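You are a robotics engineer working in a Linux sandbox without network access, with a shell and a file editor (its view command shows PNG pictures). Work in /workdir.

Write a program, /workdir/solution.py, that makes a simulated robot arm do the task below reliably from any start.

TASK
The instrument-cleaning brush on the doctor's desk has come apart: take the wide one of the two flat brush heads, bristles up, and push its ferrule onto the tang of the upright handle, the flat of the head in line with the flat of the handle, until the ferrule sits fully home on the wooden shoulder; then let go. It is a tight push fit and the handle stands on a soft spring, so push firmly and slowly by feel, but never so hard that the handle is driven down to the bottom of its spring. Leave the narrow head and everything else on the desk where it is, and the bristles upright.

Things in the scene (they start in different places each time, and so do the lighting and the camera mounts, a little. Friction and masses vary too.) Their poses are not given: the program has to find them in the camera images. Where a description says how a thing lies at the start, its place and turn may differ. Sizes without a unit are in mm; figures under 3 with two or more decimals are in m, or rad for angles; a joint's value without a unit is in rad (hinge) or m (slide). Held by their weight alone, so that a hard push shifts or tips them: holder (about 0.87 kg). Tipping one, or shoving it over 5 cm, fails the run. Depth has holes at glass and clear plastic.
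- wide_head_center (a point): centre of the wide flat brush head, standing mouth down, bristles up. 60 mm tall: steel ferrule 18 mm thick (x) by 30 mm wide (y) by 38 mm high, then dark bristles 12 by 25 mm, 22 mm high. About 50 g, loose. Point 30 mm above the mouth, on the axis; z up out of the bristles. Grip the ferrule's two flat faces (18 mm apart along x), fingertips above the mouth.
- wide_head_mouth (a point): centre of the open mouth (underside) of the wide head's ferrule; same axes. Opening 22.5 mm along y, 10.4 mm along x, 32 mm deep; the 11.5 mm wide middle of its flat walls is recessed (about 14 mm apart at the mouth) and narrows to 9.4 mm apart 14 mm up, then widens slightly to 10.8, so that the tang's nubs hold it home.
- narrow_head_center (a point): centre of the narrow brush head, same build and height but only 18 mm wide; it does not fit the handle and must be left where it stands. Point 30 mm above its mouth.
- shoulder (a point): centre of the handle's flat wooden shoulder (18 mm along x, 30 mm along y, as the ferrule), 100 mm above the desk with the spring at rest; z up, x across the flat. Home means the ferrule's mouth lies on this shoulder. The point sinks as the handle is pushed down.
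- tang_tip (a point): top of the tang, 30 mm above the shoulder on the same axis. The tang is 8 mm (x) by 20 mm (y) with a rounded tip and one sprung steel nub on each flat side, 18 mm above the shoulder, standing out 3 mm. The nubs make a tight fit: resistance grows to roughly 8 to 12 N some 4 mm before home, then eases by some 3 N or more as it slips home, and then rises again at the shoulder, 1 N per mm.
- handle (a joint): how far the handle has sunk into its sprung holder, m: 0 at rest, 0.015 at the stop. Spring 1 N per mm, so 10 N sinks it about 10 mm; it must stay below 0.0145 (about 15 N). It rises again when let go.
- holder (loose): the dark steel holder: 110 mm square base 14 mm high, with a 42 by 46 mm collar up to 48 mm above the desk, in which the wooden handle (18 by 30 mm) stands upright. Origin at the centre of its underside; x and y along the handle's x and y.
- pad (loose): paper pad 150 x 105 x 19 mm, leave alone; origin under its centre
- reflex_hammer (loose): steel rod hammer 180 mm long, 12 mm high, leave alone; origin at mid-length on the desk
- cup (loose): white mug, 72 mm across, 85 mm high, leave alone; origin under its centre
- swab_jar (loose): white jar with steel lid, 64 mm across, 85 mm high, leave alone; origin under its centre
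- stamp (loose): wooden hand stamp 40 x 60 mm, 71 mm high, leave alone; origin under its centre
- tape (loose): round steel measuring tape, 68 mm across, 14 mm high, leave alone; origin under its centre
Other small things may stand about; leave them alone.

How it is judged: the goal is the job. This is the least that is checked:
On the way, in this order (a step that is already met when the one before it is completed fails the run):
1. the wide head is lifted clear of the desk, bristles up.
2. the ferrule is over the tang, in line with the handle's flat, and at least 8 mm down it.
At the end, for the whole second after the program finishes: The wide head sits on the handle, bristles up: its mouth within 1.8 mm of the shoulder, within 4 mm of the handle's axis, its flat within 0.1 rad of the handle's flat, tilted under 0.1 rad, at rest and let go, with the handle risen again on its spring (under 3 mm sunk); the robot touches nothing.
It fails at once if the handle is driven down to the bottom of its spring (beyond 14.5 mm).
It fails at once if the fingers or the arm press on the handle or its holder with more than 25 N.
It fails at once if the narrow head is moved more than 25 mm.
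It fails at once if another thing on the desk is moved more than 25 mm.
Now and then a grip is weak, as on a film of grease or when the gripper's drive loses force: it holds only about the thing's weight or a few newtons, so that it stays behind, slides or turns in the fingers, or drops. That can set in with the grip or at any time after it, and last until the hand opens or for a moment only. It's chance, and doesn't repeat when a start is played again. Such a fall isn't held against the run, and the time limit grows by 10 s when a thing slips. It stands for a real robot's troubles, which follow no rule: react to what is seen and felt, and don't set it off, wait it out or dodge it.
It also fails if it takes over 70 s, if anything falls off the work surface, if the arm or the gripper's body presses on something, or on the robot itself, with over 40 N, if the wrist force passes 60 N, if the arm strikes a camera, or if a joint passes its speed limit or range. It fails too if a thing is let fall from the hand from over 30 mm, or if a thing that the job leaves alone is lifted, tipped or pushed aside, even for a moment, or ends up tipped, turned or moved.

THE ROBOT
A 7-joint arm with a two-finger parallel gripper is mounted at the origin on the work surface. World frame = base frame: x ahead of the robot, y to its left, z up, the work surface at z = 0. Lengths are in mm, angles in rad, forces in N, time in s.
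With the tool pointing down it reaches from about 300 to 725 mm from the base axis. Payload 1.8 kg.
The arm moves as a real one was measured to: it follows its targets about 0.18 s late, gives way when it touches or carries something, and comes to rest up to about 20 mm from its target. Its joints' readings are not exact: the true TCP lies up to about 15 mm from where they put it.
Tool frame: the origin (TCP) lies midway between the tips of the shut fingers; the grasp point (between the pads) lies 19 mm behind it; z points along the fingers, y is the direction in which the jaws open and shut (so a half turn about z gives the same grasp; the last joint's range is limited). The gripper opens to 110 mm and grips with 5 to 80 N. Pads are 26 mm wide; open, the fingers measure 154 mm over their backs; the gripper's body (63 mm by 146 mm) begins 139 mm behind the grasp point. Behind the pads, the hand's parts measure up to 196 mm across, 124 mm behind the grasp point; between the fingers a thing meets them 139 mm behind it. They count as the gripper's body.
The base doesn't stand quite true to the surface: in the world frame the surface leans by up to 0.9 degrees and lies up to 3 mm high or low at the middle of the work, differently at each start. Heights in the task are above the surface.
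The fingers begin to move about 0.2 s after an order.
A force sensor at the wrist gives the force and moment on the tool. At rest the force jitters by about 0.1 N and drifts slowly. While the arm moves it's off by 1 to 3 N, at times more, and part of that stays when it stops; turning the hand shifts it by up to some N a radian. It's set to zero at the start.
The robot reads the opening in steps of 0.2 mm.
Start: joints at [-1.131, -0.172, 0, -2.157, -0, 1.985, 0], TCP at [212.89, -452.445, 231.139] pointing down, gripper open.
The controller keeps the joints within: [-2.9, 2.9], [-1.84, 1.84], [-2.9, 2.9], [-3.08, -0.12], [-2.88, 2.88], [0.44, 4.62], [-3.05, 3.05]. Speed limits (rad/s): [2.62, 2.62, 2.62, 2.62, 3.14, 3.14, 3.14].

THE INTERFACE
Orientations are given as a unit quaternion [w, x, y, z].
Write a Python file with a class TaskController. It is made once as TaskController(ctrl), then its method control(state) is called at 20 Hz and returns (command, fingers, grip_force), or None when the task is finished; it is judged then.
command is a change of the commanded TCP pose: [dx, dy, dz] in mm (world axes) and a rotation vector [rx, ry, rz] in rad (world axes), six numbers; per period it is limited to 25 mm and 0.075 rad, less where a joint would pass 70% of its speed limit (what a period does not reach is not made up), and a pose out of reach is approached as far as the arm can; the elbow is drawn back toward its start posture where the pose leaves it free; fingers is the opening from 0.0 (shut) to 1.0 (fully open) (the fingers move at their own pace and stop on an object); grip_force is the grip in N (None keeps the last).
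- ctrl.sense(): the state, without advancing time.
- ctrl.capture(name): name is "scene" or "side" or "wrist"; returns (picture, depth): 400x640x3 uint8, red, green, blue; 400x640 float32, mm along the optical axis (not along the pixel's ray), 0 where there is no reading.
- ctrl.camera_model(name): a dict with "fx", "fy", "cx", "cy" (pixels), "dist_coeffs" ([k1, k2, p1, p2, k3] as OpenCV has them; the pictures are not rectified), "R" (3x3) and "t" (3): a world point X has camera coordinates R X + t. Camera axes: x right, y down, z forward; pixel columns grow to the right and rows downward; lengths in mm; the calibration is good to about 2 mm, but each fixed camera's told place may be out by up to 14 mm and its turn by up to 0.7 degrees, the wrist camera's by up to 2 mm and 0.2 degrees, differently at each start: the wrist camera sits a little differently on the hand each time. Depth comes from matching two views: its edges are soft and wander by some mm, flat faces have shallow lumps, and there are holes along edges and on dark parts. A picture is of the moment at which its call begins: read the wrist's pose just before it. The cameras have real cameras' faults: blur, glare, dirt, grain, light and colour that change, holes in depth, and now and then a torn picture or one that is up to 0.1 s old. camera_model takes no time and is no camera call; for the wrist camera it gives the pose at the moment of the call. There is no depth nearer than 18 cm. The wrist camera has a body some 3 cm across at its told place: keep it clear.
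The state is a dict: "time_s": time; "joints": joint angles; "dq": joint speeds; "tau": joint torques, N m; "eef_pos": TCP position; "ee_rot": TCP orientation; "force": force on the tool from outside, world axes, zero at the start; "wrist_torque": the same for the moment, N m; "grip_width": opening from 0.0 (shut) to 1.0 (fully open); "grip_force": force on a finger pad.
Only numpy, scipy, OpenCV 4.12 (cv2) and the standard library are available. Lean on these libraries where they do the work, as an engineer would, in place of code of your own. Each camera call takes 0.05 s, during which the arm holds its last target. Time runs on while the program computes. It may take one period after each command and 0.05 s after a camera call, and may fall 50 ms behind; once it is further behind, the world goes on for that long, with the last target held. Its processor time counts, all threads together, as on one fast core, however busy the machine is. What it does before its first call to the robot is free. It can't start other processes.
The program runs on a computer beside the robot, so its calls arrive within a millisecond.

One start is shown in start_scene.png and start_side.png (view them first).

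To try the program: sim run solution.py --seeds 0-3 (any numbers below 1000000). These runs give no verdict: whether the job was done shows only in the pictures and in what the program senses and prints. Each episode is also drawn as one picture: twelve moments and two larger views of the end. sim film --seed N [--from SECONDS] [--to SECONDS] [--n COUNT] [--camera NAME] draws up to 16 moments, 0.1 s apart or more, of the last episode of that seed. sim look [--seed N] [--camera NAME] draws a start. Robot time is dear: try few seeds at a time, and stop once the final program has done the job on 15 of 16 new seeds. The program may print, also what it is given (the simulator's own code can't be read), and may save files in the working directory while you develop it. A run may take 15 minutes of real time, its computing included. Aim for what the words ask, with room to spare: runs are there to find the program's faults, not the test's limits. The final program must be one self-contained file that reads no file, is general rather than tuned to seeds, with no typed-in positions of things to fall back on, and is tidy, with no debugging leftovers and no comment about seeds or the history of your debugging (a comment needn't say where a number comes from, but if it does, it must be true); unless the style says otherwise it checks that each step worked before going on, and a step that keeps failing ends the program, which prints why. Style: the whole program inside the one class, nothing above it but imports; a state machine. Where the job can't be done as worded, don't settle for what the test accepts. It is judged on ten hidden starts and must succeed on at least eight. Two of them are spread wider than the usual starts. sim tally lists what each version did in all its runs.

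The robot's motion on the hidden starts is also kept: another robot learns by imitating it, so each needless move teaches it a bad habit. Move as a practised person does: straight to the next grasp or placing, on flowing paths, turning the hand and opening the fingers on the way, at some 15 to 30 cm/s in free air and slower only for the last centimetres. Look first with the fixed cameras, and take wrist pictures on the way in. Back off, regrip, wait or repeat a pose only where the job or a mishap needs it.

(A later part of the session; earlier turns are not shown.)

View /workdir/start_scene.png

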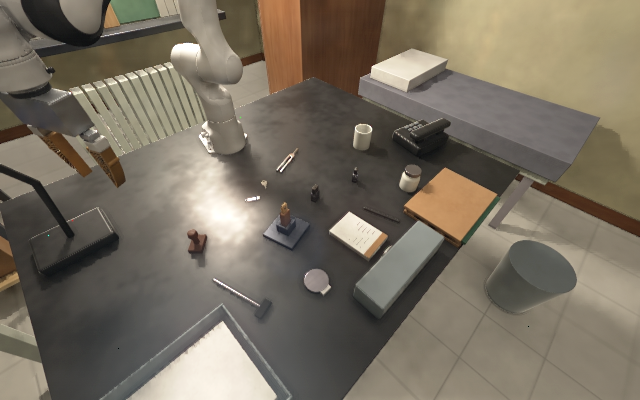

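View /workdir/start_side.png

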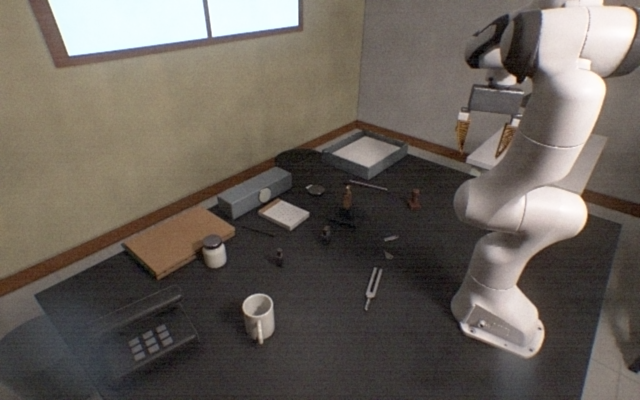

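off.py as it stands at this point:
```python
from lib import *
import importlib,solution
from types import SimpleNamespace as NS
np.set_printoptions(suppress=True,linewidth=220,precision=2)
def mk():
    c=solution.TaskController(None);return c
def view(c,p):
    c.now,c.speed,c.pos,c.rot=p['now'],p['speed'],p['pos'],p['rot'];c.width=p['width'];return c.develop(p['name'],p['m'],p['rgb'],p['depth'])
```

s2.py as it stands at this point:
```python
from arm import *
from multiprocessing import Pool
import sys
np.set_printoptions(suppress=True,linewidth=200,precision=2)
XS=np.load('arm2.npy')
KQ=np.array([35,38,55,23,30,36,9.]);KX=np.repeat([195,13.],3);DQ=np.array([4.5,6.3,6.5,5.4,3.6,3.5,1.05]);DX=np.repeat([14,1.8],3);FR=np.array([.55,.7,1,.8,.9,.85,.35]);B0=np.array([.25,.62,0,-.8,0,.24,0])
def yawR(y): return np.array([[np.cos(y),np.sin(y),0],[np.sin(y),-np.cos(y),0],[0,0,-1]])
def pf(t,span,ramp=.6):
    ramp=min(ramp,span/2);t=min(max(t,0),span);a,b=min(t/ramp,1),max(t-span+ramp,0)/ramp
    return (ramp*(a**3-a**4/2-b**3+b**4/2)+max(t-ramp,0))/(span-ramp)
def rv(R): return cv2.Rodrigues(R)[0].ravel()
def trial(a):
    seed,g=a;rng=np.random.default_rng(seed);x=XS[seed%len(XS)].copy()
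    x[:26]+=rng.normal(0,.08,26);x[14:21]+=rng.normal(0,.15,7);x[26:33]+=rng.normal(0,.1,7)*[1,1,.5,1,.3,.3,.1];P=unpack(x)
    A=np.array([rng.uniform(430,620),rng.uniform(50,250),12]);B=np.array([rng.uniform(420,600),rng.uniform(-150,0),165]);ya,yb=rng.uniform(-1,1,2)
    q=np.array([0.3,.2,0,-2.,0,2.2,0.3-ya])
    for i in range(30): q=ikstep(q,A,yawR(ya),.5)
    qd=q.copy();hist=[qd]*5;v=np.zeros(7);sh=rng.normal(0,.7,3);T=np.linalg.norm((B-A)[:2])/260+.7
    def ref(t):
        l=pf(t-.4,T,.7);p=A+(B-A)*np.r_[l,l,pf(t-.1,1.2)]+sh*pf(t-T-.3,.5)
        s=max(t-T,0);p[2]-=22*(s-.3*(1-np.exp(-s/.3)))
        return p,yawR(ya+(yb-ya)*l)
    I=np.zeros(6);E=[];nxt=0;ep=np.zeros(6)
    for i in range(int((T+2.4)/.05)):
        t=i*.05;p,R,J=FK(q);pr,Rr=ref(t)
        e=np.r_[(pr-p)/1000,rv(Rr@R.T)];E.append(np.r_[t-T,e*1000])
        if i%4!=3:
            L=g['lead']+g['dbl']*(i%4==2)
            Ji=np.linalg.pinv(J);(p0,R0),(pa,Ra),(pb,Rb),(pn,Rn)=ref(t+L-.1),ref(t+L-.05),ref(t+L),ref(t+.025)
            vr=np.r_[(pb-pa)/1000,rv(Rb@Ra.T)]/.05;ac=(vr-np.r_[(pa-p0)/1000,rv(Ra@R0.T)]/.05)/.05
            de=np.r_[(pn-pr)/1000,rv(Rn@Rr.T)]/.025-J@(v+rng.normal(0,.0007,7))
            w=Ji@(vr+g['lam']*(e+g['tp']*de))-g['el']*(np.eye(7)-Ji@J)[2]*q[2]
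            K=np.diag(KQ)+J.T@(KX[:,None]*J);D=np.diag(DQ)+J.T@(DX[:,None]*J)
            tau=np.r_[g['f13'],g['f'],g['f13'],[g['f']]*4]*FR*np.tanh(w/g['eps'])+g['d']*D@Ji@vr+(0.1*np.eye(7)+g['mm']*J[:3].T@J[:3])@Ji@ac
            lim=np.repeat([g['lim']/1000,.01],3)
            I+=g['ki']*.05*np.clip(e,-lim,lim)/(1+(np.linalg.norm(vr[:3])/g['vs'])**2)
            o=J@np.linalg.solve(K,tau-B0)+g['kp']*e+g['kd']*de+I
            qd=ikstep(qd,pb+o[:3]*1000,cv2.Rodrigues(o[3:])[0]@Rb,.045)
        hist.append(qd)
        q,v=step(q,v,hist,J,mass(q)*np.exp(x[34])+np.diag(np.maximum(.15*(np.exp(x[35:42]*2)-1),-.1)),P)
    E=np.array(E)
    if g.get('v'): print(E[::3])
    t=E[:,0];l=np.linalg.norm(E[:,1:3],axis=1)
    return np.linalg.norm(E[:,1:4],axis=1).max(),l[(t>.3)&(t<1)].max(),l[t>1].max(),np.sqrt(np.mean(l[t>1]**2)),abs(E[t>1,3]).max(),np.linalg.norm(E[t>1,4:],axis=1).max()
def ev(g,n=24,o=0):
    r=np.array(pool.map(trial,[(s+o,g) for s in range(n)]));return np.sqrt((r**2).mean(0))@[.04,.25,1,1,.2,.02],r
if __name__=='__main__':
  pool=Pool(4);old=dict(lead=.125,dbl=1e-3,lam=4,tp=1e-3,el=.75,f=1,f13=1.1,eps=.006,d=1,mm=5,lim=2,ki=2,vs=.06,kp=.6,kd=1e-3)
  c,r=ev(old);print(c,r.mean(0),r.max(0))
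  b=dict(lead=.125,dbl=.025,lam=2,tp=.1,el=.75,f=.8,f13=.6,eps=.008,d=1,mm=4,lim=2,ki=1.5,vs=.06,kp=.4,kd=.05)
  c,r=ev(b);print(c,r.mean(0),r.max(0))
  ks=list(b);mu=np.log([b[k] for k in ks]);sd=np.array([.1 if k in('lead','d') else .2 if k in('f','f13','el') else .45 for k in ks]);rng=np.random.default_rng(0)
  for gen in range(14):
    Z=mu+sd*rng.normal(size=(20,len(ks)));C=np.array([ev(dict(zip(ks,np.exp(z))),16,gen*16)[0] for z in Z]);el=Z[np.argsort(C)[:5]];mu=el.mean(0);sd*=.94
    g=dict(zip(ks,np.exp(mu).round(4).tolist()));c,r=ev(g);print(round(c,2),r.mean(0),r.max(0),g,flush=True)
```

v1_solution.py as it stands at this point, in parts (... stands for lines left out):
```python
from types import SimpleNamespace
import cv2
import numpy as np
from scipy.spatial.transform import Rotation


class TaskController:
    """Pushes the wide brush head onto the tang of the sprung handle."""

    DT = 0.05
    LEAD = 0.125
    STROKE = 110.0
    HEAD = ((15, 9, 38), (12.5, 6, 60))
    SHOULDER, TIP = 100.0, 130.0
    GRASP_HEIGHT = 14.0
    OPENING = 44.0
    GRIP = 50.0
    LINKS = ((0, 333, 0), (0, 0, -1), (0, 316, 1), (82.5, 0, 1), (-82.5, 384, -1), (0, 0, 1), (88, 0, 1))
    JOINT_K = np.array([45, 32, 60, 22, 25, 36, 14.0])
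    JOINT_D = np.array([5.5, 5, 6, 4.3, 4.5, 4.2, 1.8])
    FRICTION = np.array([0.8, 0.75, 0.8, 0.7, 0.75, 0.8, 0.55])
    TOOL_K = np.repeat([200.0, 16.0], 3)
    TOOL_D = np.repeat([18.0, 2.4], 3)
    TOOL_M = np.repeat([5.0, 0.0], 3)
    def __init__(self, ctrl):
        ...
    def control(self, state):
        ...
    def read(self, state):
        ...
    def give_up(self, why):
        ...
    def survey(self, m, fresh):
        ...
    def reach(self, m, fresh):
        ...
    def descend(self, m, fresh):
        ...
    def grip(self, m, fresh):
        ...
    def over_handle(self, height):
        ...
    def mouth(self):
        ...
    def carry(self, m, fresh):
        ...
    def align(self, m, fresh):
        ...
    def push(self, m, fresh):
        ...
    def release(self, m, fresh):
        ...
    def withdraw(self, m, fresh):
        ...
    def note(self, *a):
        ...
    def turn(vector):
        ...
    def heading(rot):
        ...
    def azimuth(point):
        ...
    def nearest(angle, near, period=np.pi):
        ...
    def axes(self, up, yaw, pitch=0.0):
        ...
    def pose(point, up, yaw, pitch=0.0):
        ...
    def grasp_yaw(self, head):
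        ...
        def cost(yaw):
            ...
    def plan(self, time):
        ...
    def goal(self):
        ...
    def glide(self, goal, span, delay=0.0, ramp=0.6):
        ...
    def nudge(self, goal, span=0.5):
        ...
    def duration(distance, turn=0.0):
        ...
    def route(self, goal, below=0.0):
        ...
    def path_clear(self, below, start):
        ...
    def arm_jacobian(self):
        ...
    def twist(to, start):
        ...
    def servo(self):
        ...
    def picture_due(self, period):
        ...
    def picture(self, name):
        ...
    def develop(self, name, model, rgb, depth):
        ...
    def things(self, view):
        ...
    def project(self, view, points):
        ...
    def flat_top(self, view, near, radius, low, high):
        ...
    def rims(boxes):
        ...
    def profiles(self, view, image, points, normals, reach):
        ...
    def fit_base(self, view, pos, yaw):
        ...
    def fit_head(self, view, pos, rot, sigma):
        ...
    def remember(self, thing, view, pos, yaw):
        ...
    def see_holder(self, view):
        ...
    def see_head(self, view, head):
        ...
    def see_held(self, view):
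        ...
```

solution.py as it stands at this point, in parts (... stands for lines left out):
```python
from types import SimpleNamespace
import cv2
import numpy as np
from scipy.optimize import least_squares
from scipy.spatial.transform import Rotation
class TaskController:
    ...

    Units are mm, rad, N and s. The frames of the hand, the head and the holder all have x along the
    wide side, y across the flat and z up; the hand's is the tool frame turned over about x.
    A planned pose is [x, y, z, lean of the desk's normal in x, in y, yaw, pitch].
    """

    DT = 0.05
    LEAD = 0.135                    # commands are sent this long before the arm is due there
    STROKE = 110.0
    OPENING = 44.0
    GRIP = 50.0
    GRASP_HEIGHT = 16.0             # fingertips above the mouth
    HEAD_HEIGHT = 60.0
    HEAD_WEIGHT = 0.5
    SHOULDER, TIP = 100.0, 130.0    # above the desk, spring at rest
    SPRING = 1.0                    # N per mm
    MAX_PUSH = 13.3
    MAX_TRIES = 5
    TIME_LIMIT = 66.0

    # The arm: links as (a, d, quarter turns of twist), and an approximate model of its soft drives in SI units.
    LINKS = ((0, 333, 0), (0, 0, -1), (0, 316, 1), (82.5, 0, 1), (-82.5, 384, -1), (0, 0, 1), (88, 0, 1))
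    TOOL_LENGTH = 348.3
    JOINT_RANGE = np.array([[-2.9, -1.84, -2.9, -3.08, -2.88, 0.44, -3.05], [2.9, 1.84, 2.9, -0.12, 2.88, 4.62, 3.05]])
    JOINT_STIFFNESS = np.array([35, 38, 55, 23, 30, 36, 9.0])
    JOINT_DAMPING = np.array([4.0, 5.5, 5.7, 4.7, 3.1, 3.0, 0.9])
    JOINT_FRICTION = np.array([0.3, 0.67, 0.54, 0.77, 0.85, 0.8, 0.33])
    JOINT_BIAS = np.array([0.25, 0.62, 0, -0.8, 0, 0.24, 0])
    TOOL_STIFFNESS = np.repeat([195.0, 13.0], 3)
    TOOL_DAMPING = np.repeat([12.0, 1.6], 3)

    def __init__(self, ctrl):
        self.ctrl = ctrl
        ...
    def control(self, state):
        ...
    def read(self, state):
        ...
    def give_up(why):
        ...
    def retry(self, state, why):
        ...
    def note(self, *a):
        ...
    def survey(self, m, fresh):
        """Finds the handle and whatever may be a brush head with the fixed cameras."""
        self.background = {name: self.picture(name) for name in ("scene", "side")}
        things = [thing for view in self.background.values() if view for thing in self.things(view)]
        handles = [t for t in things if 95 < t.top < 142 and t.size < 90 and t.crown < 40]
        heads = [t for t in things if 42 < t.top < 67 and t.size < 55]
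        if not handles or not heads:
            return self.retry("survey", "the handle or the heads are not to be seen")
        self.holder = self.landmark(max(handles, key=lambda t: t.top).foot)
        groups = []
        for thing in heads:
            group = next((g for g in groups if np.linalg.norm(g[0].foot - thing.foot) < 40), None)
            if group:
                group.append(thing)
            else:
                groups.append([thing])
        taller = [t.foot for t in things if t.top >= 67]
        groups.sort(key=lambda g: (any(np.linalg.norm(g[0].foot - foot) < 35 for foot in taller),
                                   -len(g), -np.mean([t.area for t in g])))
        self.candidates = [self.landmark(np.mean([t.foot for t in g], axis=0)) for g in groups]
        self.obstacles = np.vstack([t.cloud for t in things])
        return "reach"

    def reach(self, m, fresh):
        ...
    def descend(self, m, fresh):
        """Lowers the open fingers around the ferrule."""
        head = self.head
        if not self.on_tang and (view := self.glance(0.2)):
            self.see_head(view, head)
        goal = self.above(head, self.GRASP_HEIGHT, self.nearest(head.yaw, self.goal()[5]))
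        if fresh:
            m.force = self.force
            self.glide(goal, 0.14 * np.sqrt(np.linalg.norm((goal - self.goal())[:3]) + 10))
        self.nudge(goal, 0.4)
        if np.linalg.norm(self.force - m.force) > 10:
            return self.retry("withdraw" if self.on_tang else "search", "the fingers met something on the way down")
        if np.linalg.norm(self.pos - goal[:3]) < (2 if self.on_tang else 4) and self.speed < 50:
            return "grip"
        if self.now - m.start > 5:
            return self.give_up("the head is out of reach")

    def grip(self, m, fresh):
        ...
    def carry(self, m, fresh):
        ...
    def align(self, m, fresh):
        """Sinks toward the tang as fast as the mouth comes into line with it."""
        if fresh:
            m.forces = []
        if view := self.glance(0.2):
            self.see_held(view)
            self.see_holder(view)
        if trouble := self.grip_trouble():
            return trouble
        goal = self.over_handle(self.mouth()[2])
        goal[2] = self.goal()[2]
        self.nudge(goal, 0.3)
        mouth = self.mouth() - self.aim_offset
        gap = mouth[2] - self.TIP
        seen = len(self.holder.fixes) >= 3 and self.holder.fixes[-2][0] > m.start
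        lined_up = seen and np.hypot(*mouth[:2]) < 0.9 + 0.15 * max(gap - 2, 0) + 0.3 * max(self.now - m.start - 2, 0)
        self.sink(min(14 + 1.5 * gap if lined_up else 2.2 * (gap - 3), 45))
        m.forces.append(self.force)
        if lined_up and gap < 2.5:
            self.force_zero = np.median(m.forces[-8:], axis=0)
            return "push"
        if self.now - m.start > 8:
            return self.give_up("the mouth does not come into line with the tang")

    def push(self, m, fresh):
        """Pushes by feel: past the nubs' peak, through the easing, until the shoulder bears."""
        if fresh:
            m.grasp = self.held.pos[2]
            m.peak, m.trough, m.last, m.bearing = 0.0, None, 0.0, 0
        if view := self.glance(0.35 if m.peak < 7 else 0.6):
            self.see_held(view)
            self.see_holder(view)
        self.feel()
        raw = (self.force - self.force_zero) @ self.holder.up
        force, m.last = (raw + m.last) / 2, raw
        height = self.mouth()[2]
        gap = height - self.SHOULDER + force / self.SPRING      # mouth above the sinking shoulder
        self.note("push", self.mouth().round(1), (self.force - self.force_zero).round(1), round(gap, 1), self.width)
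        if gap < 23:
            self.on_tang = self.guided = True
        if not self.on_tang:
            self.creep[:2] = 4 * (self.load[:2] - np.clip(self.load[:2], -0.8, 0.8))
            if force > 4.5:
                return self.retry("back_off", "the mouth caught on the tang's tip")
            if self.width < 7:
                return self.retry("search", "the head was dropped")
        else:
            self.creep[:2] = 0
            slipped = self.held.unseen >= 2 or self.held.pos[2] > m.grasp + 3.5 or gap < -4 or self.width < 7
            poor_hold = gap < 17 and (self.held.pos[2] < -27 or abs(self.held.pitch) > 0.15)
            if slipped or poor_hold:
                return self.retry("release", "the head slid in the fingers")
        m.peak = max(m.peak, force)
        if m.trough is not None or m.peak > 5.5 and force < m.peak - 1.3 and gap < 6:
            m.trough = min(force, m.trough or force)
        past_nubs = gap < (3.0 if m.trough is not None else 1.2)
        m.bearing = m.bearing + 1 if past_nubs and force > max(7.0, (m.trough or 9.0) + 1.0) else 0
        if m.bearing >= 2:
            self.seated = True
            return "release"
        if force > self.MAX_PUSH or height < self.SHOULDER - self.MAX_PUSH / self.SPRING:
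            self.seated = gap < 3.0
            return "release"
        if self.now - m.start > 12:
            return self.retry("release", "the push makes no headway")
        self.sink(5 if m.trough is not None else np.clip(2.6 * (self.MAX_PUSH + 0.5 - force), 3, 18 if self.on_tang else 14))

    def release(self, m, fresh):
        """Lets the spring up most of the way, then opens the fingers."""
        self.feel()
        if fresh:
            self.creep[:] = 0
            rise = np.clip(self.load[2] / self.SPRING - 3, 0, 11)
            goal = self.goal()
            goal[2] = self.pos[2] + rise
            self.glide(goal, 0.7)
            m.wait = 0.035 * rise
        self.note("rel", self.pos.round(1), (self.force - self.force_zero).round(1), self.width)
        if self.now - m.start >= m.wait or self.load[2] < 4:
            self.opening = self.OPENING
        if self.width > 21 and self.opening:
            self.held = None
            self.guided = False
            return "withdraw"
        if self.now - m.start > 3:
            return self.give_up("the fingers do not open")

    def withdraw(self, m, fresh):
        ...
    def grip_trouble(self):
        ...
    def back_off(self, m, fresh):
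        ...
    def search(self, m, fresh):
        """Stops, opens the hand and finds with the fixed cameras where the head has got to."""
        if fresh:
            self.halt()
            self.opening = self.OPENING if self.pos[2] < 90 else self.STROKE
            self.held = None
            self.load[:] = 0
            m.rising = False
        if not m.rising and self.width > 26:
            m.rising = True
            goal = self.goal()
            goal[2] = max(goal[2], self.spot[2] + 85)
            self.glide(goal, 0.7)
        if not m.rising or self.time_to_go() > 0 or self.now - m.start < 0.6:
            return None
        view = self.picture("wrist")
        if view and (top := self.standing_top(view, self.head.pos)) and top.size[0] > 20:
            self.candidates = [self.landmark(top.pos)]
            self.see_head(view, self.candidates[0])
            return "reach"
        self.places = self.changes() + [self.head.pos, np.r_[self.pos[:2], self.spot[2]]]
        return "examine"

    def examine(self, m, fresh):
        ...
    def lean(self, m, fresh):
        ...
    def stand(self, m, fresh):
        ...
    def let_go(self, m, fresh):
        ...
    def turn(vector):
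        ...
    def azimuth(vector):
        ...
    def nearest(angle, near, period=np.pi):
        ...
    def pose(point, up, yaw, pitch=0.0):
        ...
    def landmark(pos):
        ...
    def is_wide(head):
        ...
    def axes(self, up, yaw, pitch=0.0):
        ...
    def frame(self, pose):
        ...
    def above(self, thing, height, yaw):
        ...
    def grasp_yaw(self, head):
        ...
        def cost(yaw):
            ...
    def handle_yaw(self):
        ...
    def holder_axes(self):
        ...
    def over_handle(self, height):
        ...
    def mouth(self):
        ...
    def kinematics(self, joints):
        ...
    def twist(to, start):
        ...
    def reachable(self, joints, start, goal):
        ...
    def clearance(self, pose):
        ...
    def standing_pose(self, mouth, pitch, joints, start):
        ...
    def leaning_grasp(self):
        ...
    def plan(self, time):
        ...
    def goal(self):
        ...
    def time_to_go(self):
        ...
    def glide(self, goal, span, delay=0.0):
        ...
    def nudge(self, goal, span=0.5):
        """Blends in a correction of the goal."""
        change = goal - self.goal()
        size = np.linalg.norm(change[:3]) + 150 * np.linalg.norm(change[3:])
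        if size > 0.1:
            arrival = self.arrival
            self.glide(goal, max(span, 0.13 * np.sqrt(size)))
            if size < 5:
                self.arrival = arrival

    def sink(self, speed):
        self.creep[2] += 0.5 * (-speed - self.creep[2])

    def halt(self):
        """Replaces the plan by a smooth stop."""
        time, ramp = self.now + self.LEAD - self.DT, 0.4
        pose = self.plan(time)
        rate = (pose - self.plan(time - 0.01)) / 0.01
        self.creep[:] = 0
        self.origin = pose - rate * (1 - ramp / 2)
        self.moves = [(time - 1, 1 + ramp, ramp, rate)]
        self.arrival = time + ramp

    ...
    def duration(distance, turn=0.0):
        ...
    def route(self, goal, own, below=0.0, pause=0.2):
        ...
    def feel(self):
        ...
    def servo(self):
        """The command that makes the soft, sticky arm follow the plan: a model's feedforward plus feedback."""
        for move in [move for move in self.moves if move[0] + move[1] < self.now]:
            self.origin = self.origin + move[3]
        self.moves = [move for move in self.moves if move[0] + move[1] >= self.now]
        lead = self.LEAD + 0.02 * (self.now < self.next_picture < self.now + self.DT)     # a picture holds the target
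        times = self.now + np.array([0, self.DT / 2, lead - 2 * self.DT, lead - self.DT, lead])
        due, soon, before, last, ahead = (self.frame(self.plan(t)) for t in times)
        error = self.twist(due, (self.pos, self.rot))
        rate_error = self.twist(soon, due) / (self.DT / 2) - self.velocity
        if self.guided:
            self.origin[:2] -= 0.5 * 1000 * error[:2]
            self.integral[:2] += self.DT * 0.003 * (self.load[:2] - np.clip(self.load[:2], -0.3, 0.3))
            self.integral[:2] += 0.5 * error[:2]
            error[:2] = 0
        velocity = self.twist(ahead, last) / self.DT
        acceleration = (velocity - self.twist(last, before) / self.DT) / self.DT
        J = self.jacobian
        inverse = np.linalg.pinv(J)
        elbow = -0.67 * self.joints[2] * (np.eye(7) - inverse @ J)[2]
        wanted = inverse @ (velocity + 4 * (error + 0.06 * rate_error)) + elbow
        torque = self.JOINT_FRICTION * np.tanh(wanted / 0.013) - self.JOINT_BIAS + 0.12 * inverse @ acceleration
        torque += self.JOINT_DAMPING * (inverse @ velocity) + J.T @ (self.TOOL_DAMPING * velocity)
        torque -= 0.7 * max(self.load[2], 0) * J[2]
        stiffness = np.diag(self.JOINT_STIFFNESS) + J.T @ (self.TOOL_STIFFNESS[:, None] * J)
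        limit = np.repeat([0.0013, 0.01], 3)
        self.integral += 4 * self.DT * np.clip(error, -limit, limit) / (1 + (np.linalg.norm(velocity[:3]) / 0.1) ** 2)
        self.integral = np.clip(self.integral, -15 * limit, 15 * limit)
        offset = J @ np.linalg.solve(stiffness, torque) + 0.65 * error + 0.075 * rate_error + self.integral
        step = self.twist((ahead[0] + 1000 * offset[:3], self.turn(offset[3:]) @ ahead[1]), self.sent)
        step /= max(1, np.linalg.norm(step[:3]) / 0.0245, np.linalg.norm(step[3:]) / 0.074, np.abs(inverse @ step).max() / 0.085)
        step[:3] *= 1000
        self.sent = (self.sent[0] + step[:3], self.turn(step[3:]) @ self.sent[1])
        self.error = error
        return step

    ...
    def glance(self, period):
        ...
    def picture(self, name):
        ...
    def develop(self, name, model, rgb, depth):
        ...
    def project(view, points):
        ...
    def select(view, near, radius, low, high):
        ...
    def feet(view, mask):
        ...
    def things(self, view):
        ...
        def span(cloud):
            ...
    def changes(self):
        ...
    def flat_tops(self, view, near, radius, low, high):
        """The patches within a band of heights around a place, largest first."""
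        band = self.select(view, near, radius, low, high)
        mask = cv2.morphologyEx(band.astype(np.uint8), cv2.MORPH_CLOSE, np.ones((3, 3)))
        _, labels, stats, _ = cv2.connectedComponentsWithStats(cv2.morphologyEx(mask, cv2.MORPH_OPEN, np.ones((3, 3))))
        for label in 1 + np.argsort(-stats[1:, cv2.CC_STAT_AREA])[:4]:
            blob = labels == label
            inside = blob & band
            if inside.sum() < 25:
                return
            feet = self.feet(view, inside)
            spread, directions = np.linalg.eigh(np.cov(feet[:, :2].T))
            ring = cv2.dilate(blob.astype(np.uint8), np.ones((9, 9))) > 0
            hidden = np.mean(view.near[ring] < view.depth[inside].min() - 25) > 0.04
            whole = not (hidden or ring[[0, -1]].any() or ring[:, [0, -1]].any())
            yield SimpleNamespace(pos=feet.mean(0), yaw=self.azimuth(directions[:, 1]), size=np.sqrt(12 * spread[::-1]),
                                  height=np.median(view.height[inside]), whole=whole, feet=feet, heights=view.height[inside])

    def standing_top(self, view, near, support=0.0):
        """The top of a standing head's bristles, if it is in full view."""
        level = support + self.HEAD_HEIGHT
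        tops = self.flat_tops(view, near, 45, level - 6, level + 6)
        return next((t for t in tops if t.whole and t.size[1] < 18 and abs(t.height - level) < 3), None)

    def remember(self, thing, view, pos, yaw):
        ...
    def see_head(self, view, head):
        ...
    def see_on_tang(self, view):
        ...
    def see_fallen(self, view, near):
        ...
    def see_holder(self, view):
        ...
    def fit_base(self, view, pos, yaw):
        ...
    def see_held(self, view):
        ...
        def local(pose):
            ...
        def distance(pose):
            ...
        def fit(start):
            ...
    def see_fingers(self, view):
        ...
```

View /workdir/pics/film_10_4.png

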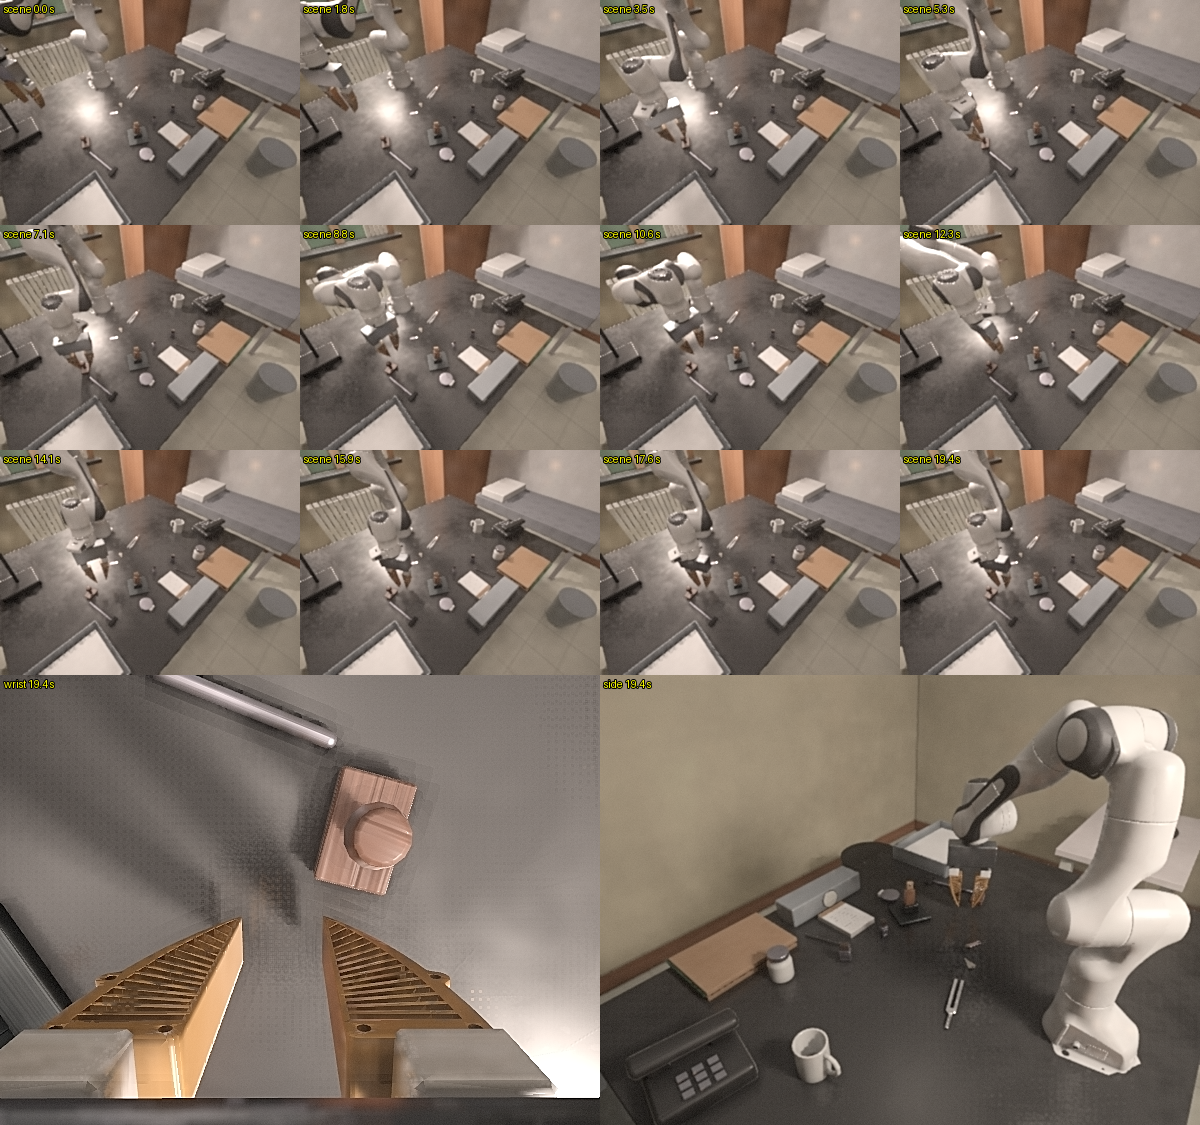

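```bash
cd /workdir; cp data/r6459.pkl data/r64592.pkl; cp arm2.npy arm2a.npy; OMP_NUM_THREADS=1 python3 a4.py '[(5291,9),(64592,9.2),(1183,3.4)]' 2>/dev/null; python3 - <<'E'
import numpy as np
np.save('arm2.npy',np.vstack([np.load('arm2a.npy')[2:],np.load('arm2.npy')]))
s=open('s2.py').read()
s=s.replace("sh*pf(t-T-.3,.5)","sh*pf(t-T-.1,.5)+sh[::-1]*.5*pf(t-T-.6,.5)")
s=s.replace("b=dict(lead=.125,dbl=.025,lam=2,tp=.1,el=.75,f=.8,f13=.6,eps=.008,d=1,mm=4,lim=2,ki=1.5,vs=.06,kp=.4,kd=.05)","b=dict(lead=.135,dbl=.02,lam=4,tp=.06,el=.67,f=.96,f13=.54,eps=.013,d=.87,mm=.3,lim=1.3,ki=4,vs=.1,kp=.65,kd=.075)")
s=s.replace("l[t>1].max(),np.sqrt(np.mean(l[t>1]**2)),abs(E[t>1,3])","l[t>.7].max(),np.sqrt(np.mean(l[t>.7]**2)),abs(E[t>.7,3])").replace("T+2.4","T+1.9").replace(",16,gen*16",",20,gen*20").replace("n=24","n=40")
open('s2.py','w').write(s)
E
OMP_NUM_THREADS=1 python3 s2.py
```

```text
[0.626 0.402 0.89  0.421 0.369 0.467 0.402 0.932 1.116 0.895]
{'Kq': array([41.401, 32.787, 80.616, 24.717, 24.345, 39.162,  8.968]), 'Dq': array([5.388, 4.902, 6.311, 4.827, 4.044, 3.671, 1.107]), 'F': array([0.739, 0.732, 1.478, 0.868, 0.791, 0.922, 0.417]), 'Kx': array([166.698, 166.698, 166.698,  10.805,  10.805,  10.805]), 'Dx': array([12.787, 12.787, 12.787,  1.375,  1.375,  1.375]), 'ramp': np.float64(1.667562391647142), 'b': array([ 0.354,  0.568, -0.186, -0.792, -0.023,  0.28 , -0.016])} [ 0.274 -0.256 -0.458  0.024  0.414  0.395  0.243  0.212 -0.251]
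[0.852 0.863 1.077 0.461 0.91  0.616 0.733 1.073 1.959 1.394]
{'Kq': array([18.682, 36.479, 38.967, 23.461, 34.492, 44.027,  9.095]), 'Dq': array([3.773, 7.001, 6.776, 6.718, 3.296, 3.871, 0.954]), 'F': array([0.655, 0.429, 1.601, 0.982, 1.028, 1.181, 0.273]), 'Kx': array([244.145, 244.145, 244.145,  13.653,  13.653,  13.653]), 'Dx': array([17.518, 17.518, 17.518,  2.218,  2.218,  2.218]), 'ramp': np.float64(1.6511622605684582), 'b': array([ 0.265,  0.597,  0.625, -0.955, -0.825,  0.263, -0.167])} [ 0.514 -0.652  0.773  0.842 -0.617  0.155 -0.45  -0.023 -0.39 ]
[1.328 0.891 1.372 0.593 1.266 0.539 0.753 1.338 1.216 1.634]
{'Kq': array([27.425, 44.348, 55.56 , 17.839, 52.829, 33.468,  8.131]), 'Dq': array([3.15 , 7.885, 8.714, 4.948, 3.957, 3.34 , 1.086]), 'F': array([0.421, 0.837, 0.716, 0.469, 1.373, 0.729, 0.303]), 'Kx': array([168.93 , 168.93 , 168.93 ,  11.908,  11.908,  11.908]), 'Dx': array([11.368, 11.368, 11.368,  1.854,  1.854,  1.854]), 'ramp': np.float64(1.8397258917340822), 'b': array([ 0.196,  0.758, -0.437, -0.672, -0.168,  0.156,  0.028])} [ 0.314 -0.674  0.195  0.621 -0.681  0.27  -0.174  0.183 -0.35 ]
[0.176 0.157 0.167 0.214 0.202 0.127 0.275 0.778 0.455 0.419]
{'Kq': array([42.539, 42.279, 50.228, 25.246, 21.993, 31.128,  8.497]), 'Dq': array([5.489, 6.408, 5.495, 6.456, 3.806, 3.237, 0.977]), 'F': array([0.652, 1.027, 0.771, 0.783, 0.857, 0.774, 0.496]), 'Kx': array([186.607, 186.607, 186.607,  16.09 ,  16.09 ,  16.09 ]), 'Dx': array([12.076, 12.076, 12.076,  2.205,  2.205,  2.205]), 'ramp': np.float64(1.6122728121657472), 'b': array([ 0.313,  0.657,  0.051, -1.098, -0.229, -0.012,  0.008])} [-0.06  -0.386 -0.041  0.16  -0.011  0.4    0.002  0.086 -0.188]
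5.13988266423865 [7.04 3.69 2.14 1.11 1.08 4.5 ] [12.69  6.25  4.73  2.34  2.47  9.64]
2.8571360910451147 [7.15 1.56 1.14 0.6  0.7  3.55] [11.12  2.72  2.22  1.18  2.8   6.56]
2.83 [6.86 1.56 1.14 0.6  0.68 3.47] [10.35  2.84  2.35  1.2   2.56  7.14] {'lead': 0.1331, 'dbl': 0.0245, 'lam': 3.808, 'tp': 0.0611, 'el': 0.6806, 'f': 0.9749, 'f13': 0.5528, 'eps': 0.0128, 'd': 0.8527, 'mm': 0.399, 'lim': 1.0006, 'ki': 3.6767, 'vs': 0.0821, 'kp': 0.7856, 'kd': 0.0669}
2.86 [7.14 1.65 1.13 0.59 0.72 3.27] [10.8   2.98  2.39  1.2   2.56  6.66] {'lead': 0.1329, 'dbl': 0.0245, 'lam': 5.025, 'tp': 0.0403, 'el': 0.7972, 'f': 0.9182, 'f13': 0.5217, 'eps': 0.0101, 'd': 0.9105, 'mm': 0.3618, 'lim': 1.1205, 'ki': 3.3189, 'vs': 0.1116, 'kp': 0.799, 'kd': 0.0619}
2.8 [7.04 1.58 1.11 0.58 0.69 3.35] [10.52  2.87  2.25  1.26  2.56  7.45] {'lead': 0.1267, 'dbl': 0.0217, 'lam': 4.24, 'tp': 0.0394, 'el': 0.7484, 'f': 0.9158, 'f13': 0.5394, 'eps': 0.0104, 'd': 0.931, 'mm': 0.3173, 'lim': 1.1125, 'ki': 3.8651, 'vs': 0.1109, 'kp': 0.8234, 'kd': 0.0765}
2.89 [7.6  1.55 1.17 0.62 0.71 3.13] [11.31  2.83  2.24  1.19  2.79  6.51] {'lead': 0.1181, 'dbl': 0.0196, 'lam': 4.7862, 'tp': 0.0296, 'el': 0.7526, 'f': 0.9606, 'f13': 0.4978, 'eps': 0.008, 'd': 0.9459, 'mm': 0.2638, 'lim': 1.0351, 'ki': 3.2342, 'vs': 0.0795, 'kp': 0.8547, 'kd': 0.0757}
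2.78 [7.47 1.5  1.11 0.6  0.71 3.33] [10.81  2.71  2.18  1.17  2.85  7.15] {'lead': 0.1184, 'dbl': 0.0256, 'lam': 4.3021, 'tp': 0.0363, 'el': 0.6789, 'f': 0.9297, 'f13': 0.4624, 'eps': 0.0105, 'd': 0.939, 'mm': 0.246, 'lim': 1.3688, 'ki': 3.2219, 'vs': 0.0883, 'kp': 0.8354, 'kd': 0.0756}
2.81 [8.32 1.46 1.1  0.59 0.85 3.61] [12.4   2.57  2.14  1.22  2.91  7.36] {'lead': 0.1123, 'dbl': 0.0261, 'lam': 4.2654, 'tp': 0.0386, 'el': 0.715, 'f': 0.874, 'f13': 0.4635, 'eps': 0.0121, 'd': 0.8963, 'mm': 0.2123, 'lim': 1.3046, 'ki': 3.3185, 'vs': 0.0949, 'kp': 0.8462, 'kd': 0.0725}
2.77 [7.57 1.54 1.1  0.58 0.86 3.51] [11.11  2.57  2.04  1.15  2.39  6.45] {'lead': 0.1109, 'dbl': 0.0251, 'lam': 4.2318, 'tp': 0.0482, 'el': 0.7518, 'f': 0.8632, 'f13': 0.4653, 'eps': 0.0134, 'd': 0.9392, 'mm': 0.1911, 'lim': 1.3211, 'ki': 4.3204, 'vs': 0.0969, 'kp': 0.9126, 'kd': 0.0967}
2.86 [7.63 1.59 1.11 0.59 0.84 3.61] [10.85  2.73  2.24  1.22  3.4   6.18] {'lead': 0.1153, 'dbl': 0.0225, 'lam': 3.445, 'tp': 0.0498, 'el': 0.8344, 'f': 0.9604, 'f13': 0.4643, 'eps': 0.0163, 'd': 0.9591, 'mm': 0.1724, 'lim': 1.3786, 'ki': 4.0725, 'vs': 0.1102, 'kp': 0.8782, 'kd': 0.0779}
2.89 [7.86 1.59 1.14 0.6  0.77 3.48] [11.26  2.83  2.33  1.21  3.47  6.33] {'lead': 0.1161, 'dbl': 0.0245, 'lam': 3.5223, 'tp': 0.0469, 'el': 0.8961, 'f': 0.9331, 'f13': 0.4216, 'eps': 0.0136, 'd': 0.9389, 'mm': 0.1661, 'lim': 1.2432, 'ki': 4.4925, 'vs': 0.1262, 'kp': 0.7641, 'kd': 0.0794}
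2.95 [7.96 1.63 1.17 0.62 0.75 3.49] [11.49  2.91  2.25  1.29  3.4   6.91] {'lead': 0.1172, 'dbl': 0.0234, 'lam': 3.2186, 'tp': 0.042, 'el': 0.8743, 'f': 1.0289, 'f13': 0.3874, 'eps': 0.0128, 'd': 0.9228, 'mm': 0.1417, 'lim': 1.373, 'ki': 3.8704, 'vs': 0.1366, 'kp': 0.792, 'kd': 0.0724}
2.86 [7.14 1.65 1.14 0.61 0.72 3.49] [10.39  2.87  2.34  1.27  2.57  6.38] {'lead': 0.1202, 'dbl': 0.0221, 'lam': 3.1612, 'tp': 0.0433, 'el': 0.8251, 'f': 0.9725, 'f13': 0.3779, 'eps': 0.013, 'd': 0.9375, 'mm': 0.1576, 'lim': 1.4166, 'ki': 3.8646, 'vs': 0.1515, 'kp': 0.919, 'kd': 0.087}
2.91 [7.2  1.65 1.16 0.61 0.71 3.3 ] [11.11  2.76  2.48  1.32  3.28  6.14] {'lead': 0.1199, 'dbl': 0.0253, 'lam': 3.3458, 'tp': 0.0414, 'el': 0.7838, 'f': 0.985, 'f13': 0.3645, 'eps': 0.0122, 'd': 0.971, 'mm': 0.1564, 'lim': 1.3218, 'ki': 4.048, 'vs': 0.1546, 'kp': 0.8033, 'kd': 0.0948}
2.89 [7.07 1.71 1.15 0.6  0.77 3.31] [10.78  2.93  2.35  1.21  3.18  6.56] {'lead': 0.118, 'dbl': 0.0248, 'lam': 3.3603, 'tp': 0.041, 'el': 0.7734, 'f': 1.0157, 'f13': 0.4103, 'eps': 0.0136, 'd': 0.9619, 'mm': 0.1557, 'lim': 1.5293, 'ki': 4.7645, 'vs': 0.1588, 'kp': 0.8732, 'kd': 0.0987}
2.82 [6.84 1.73 1.12 0.58 0.72 3.24] [10.71  3.04  2.17  1.18  2.79  6.47] {'lead': 0.1198, 'dbl': 0.0312, 'lam': 3.2174, 'tp': 0.0368, 'el': 0.7597, 'f': 0.9621, 'f13': 0.4229, 'eps': 0.0124, 'd': 0.9486, 'mm': 0.16, 'lim': 1.3909, 'ki': 5.1447, 'vs': 0.1717, 'kp': 0.8443, 'kd': 0.1036}
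```

```bash
cd /workdir; cat > ed.py <<'E'
s=open('solution.py').read()
def R(a,b):
    global s
    assert s.count(a)==1,(a,s.count(a)); s=s.replace(a,b)
def W(): open('solution.py','w').write(s); open('dev.py','w').write(s+open('harness.py').read())
E
python3 - <<'E'
exec(open('ed.py').read())
R("LEAD = 0.135 ","LEAD = 0.125 ");R("self.LEAD + 0.02 *","self.LEAD + 0.025 *");R("0.06 * rate_error","0.045 * rate_error");R("0.65 * error","0.75 * error");R("+= 4 * self.DT","+= 3.3 * self.DT")
R("[4.0, 5.5, 5.7, 4.7, 3.1, 3.0, 0.9]","[4.2, 5.8, 6.0, 5.0, 3.3, 3.2, 0.95]");R("[0.3, 0.67, 0.54,","[0.28, 0.67, 0.5,")
R("""            yield SimpleNamespace(pos=feet.mean(0), yaw=self.azimuth(directions[:, 1]), size=np.sqrt(12 * spread[::-1]),
                                  height=np.median(view.height[inside]), whole=whole, feet=feet, heights=view.height[inside])""",
"""            summit = np.sum(view.height[ring] > high) < 0.05 * inside.sum()
            yield SimpleNamespace(pos=feet.mean(0), yaw=self.azimuth(directions[:, 1]), size=np.sqrt(12 * spread[::-1]),
                                  height=np.median(view.height[inside]), whole=whole, summit=summit,
                                  feet=feet, heights=view.height[inside])""")
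R('''"""The top of a standing head's bristles, if it is in full view."""''','''"""The top of a standing head's bristles, if it is in full view: small, flat, and not the flank of something taller."""''')
R("return next((t for t in tops if t.whole and t.size[1] < 18 and abs(t.height - level) < 3), None)",
"return next((t for t in tops if t.whole and t.summit and 8 < t.size[1] < 18 and abs(t.height - level) < 3), None)")
R("""        taller = [t.foot for t in things if t.top >= 67]
        groups.sort(key=lambda g: (any(np.linalg.norm(g[0].foot - foot) < 35 for foot in taller),
""","""        taller = [t.foot for t in things if t.top > 64]
        groups.sort(key=lambda g: (any(np.linalg.norm(g[0].foot - foot) < 30 for foot in taller),
""")
R("""        if fresh:
            m.forces = []
        if view := self.glance(0.2):""","""        if fresh:
            m.forces, m.miss = [], 3.0
        if view := self.glance(0.2):""")
R("self.nudge(goal, 0.3)","self.nudge(goal, 0.45)")
R("""        lined_up = seen and np.hypot(*mouth[:2]) < 0.9 + 0.15 * max(gap - 2, 0) + 0.3 * max(self.now - m.start - 2, 0)
        self.sink(min(14 + 1.5 * gap if lined_up else 2.2 * (gap - 3), 45))
        m.forces.append(self.force)
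        if lined_up and gap < 2.5:""","""        m.miss += 0.4 * ((np.hypot(*mouth[:2]) if seen else 3.0) - m.miss)
        allowed = 1.0 + 0.3 * max(self.now - m.start - 2, 0)
        floor = np.interp(m.miss - allowed, [0, 0.8], [-5, 3])
        self.sink(np.clip(1.8 * (gap - floor), 0, 40))
        m.forces.append(self.force)
        if floor < 0 and gap < 2.5:""")
R("self.creep[2] += 0.5 * (-speed - self.creep[2])","self.creep[2] += (0.5 if self.guided else 0.25) * (-speed - self.creep[2])")
R("if size > 0.1:","if size > 0.25:")
R("""            m.trough = min(force, m.trough or force)
""","""            if m.trough is None or force < m.trough:
                m.trough = force
                self.origin[2] = min(self.origin[2], self.origin[2] + self.pos[2] - self.goal()[2])
""")
R("""            rise = np.clip(self.load[2] / self.SPRING - 3, 0, 11)""","""            rise = np.clip(self.load[2] / self.SPRING - 1.5, 0, 12)""")
R("            m.wait = 0.035 * rise\n","")
R("if self.now - m.start >= m.wait or self.load[2] < 4:","if self.force[2] - self.force_zero[2] < 7 or self.now - m.start > 0.6:")
R("""            self.glide(goal, 0.7)
        self.note""","""            self.glide(goal, 0.55)
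        self.note""")
R("""            return self.retry("withdraw" if self.on_tang else "search", "the fingers met""","""            self.origin[:3] += self.pos + [0, 0, 5] - self.plan(self.now + self.LEAD)[:3]
            self.halt(0.15)
            return self.retry("withdraw" if self.on_tang else "search", "the fingers met""")
R("""    def halt(self):
        \"\"\"Replaces the plan by a smooth stop.\"\"\"
        time, ramp = self.now + self.LEAD - self.DT, 0.4""","""    def halt(self, ramp=0.4):
        \"\"\"Replaces the plan by a smooth stop.\"\"\"
        time = self.now + self.LEAD - self.DT""")
R("np.linalg.norm(self.force - m.force) > 10","np.linalg.norm(self.force - m.force) > 7")
W()
E
cat > v5.py <<'E'
from off import *
import sys
for tag in sys.argv[1:]:
    log,P=load(tag);c=mk();it=iter(P);c.picture=lambda n:view(c,next(it));c.survey(None,True)
    print(tag,c.holder.pos,[k.pos for k in c.candidates],[round(t.top) for v in c.background.values() for t in c.things(v) if 42<t.top<76 and t.size<55])
    for p in P[2:16]:
        v=view(c,p);print(p['now'],[(None if t is None else t.size) for t in (c.standing_top(v,k.pos) for k in c.candidates)])
E
python3 v5.py 1183 5997 5291 6459
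```

```text
1183 [ 571.34 -111.89   -0.85] [array([573.87, 180.85,  -1.04]), array([564.67,  30.73,  -0.9 ]), array([ 418.74, -336.66,    0.28])] [72, 57, 62, 59, 56, 56]
0.15 [None, None, None]
0.45 [None, None, None]
0.75 [None, None, None]
1.05 [None, None, None]
1.35 [None, None, None]
1.65 [None, None, None]
1.95 [None, None, None]
2.25 [None, None, None]
2.55 [None, None, None]
2.85 [None, None, None]
3.05 [None, None, None]
3.25 [None, None, None]
3.45 [None, None, None]
4.3 [None, None, None]
5997 [476.93 -45.25  -0.27] [array([424.1 ,  66.59,   0.98]), array([449.76, 264.22,   3.53]), array([ 546.73, -123.16,   -2.09]), array([ 369.18, -372.76,   -7.33])] [71, 61, 54, 66, 60, 59, 56]
0.15 [None, None, None, None]
0.45 [None, None, None, None]
0.75 [None, None, None, None]
1.05 [None, None, None, None]
1.35 [None, None, None, None]
1.65 [None, None, None, None]
1.95 [None, None, None, None]
2.25 [None, None, None, None]
2.45 [None, None, None, None]
2.65 [None, None, None, None]
2.85 [None, None, None, None]
3.7 [None, None, None, None]
3.8 [None, None, None, None]
4.1 [None, None, None, None]
5291 [ 619.03 -118.43   -2.31] [array([508.01, 274.58,   5.1 ]), array([529.87,  83.38,   1.77]), array([ 438.06, -358.67,   -6.07])] [71, 58, 53, 60, 61, 54]
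0.15 [None, None, None]
0.45 [None, None, None]
0.75 [None, None, None]
1.05 [None, None, None]
1.35 [None, None, None]
1.65 [None, array([16.12,  9.94]), None]
1.95 [None, array([13.39, 11.08]), None]
2.25 [array([25.44, 12.31]), array([12.11, 10.48]), None]
2.55 [array([25.19, 12.95]), array([11.96, 11.47]), None]
2.85 [array([25.22, 12.3 ]), array([13.25, 12.02]), None]
3.15 [array([23.53, 13.35]), array([14.17, 11.34]), None]
3.45 [array([22.94, 12.29]), array([14.14, 12.05]), None]
3.75 [array([24.5, 12.2]), None, None]
3.95 [array([24.21, 11.66]), None, None]
6459 [ 440.1  -118.27   -1.12] [array([509.1 , 248.99,  -0.67]), array([485.85,  50.72,  -0.41])] [69, 57, 58, 71, 57, 62]
0.15 [None, None]
0.45 [None, None]
0.75 [None, None]
1.05 [None, None]
1.35 [None, None]
1.65 [None, array([13.51,  9.35])]
1.95 [None, array([12.8 , 10.09])]
2.25 [None, array([13.17, 11.16])]
2.55 [array([23.55, 15.11]), array([11.86, 10.9 ])]
2.85 [None, array([12.72, 11.38])]
3.15 [None, array([12.15, 11.09])]
3.35 [array([24.44, 12.35]), array([13.07, 12.44])]
3.55 [array([25.75, 12.21]), array([13.5 , 12.78])]
3.75 [array([25.66, 12.06]), array([14.18, 12.58])]
```

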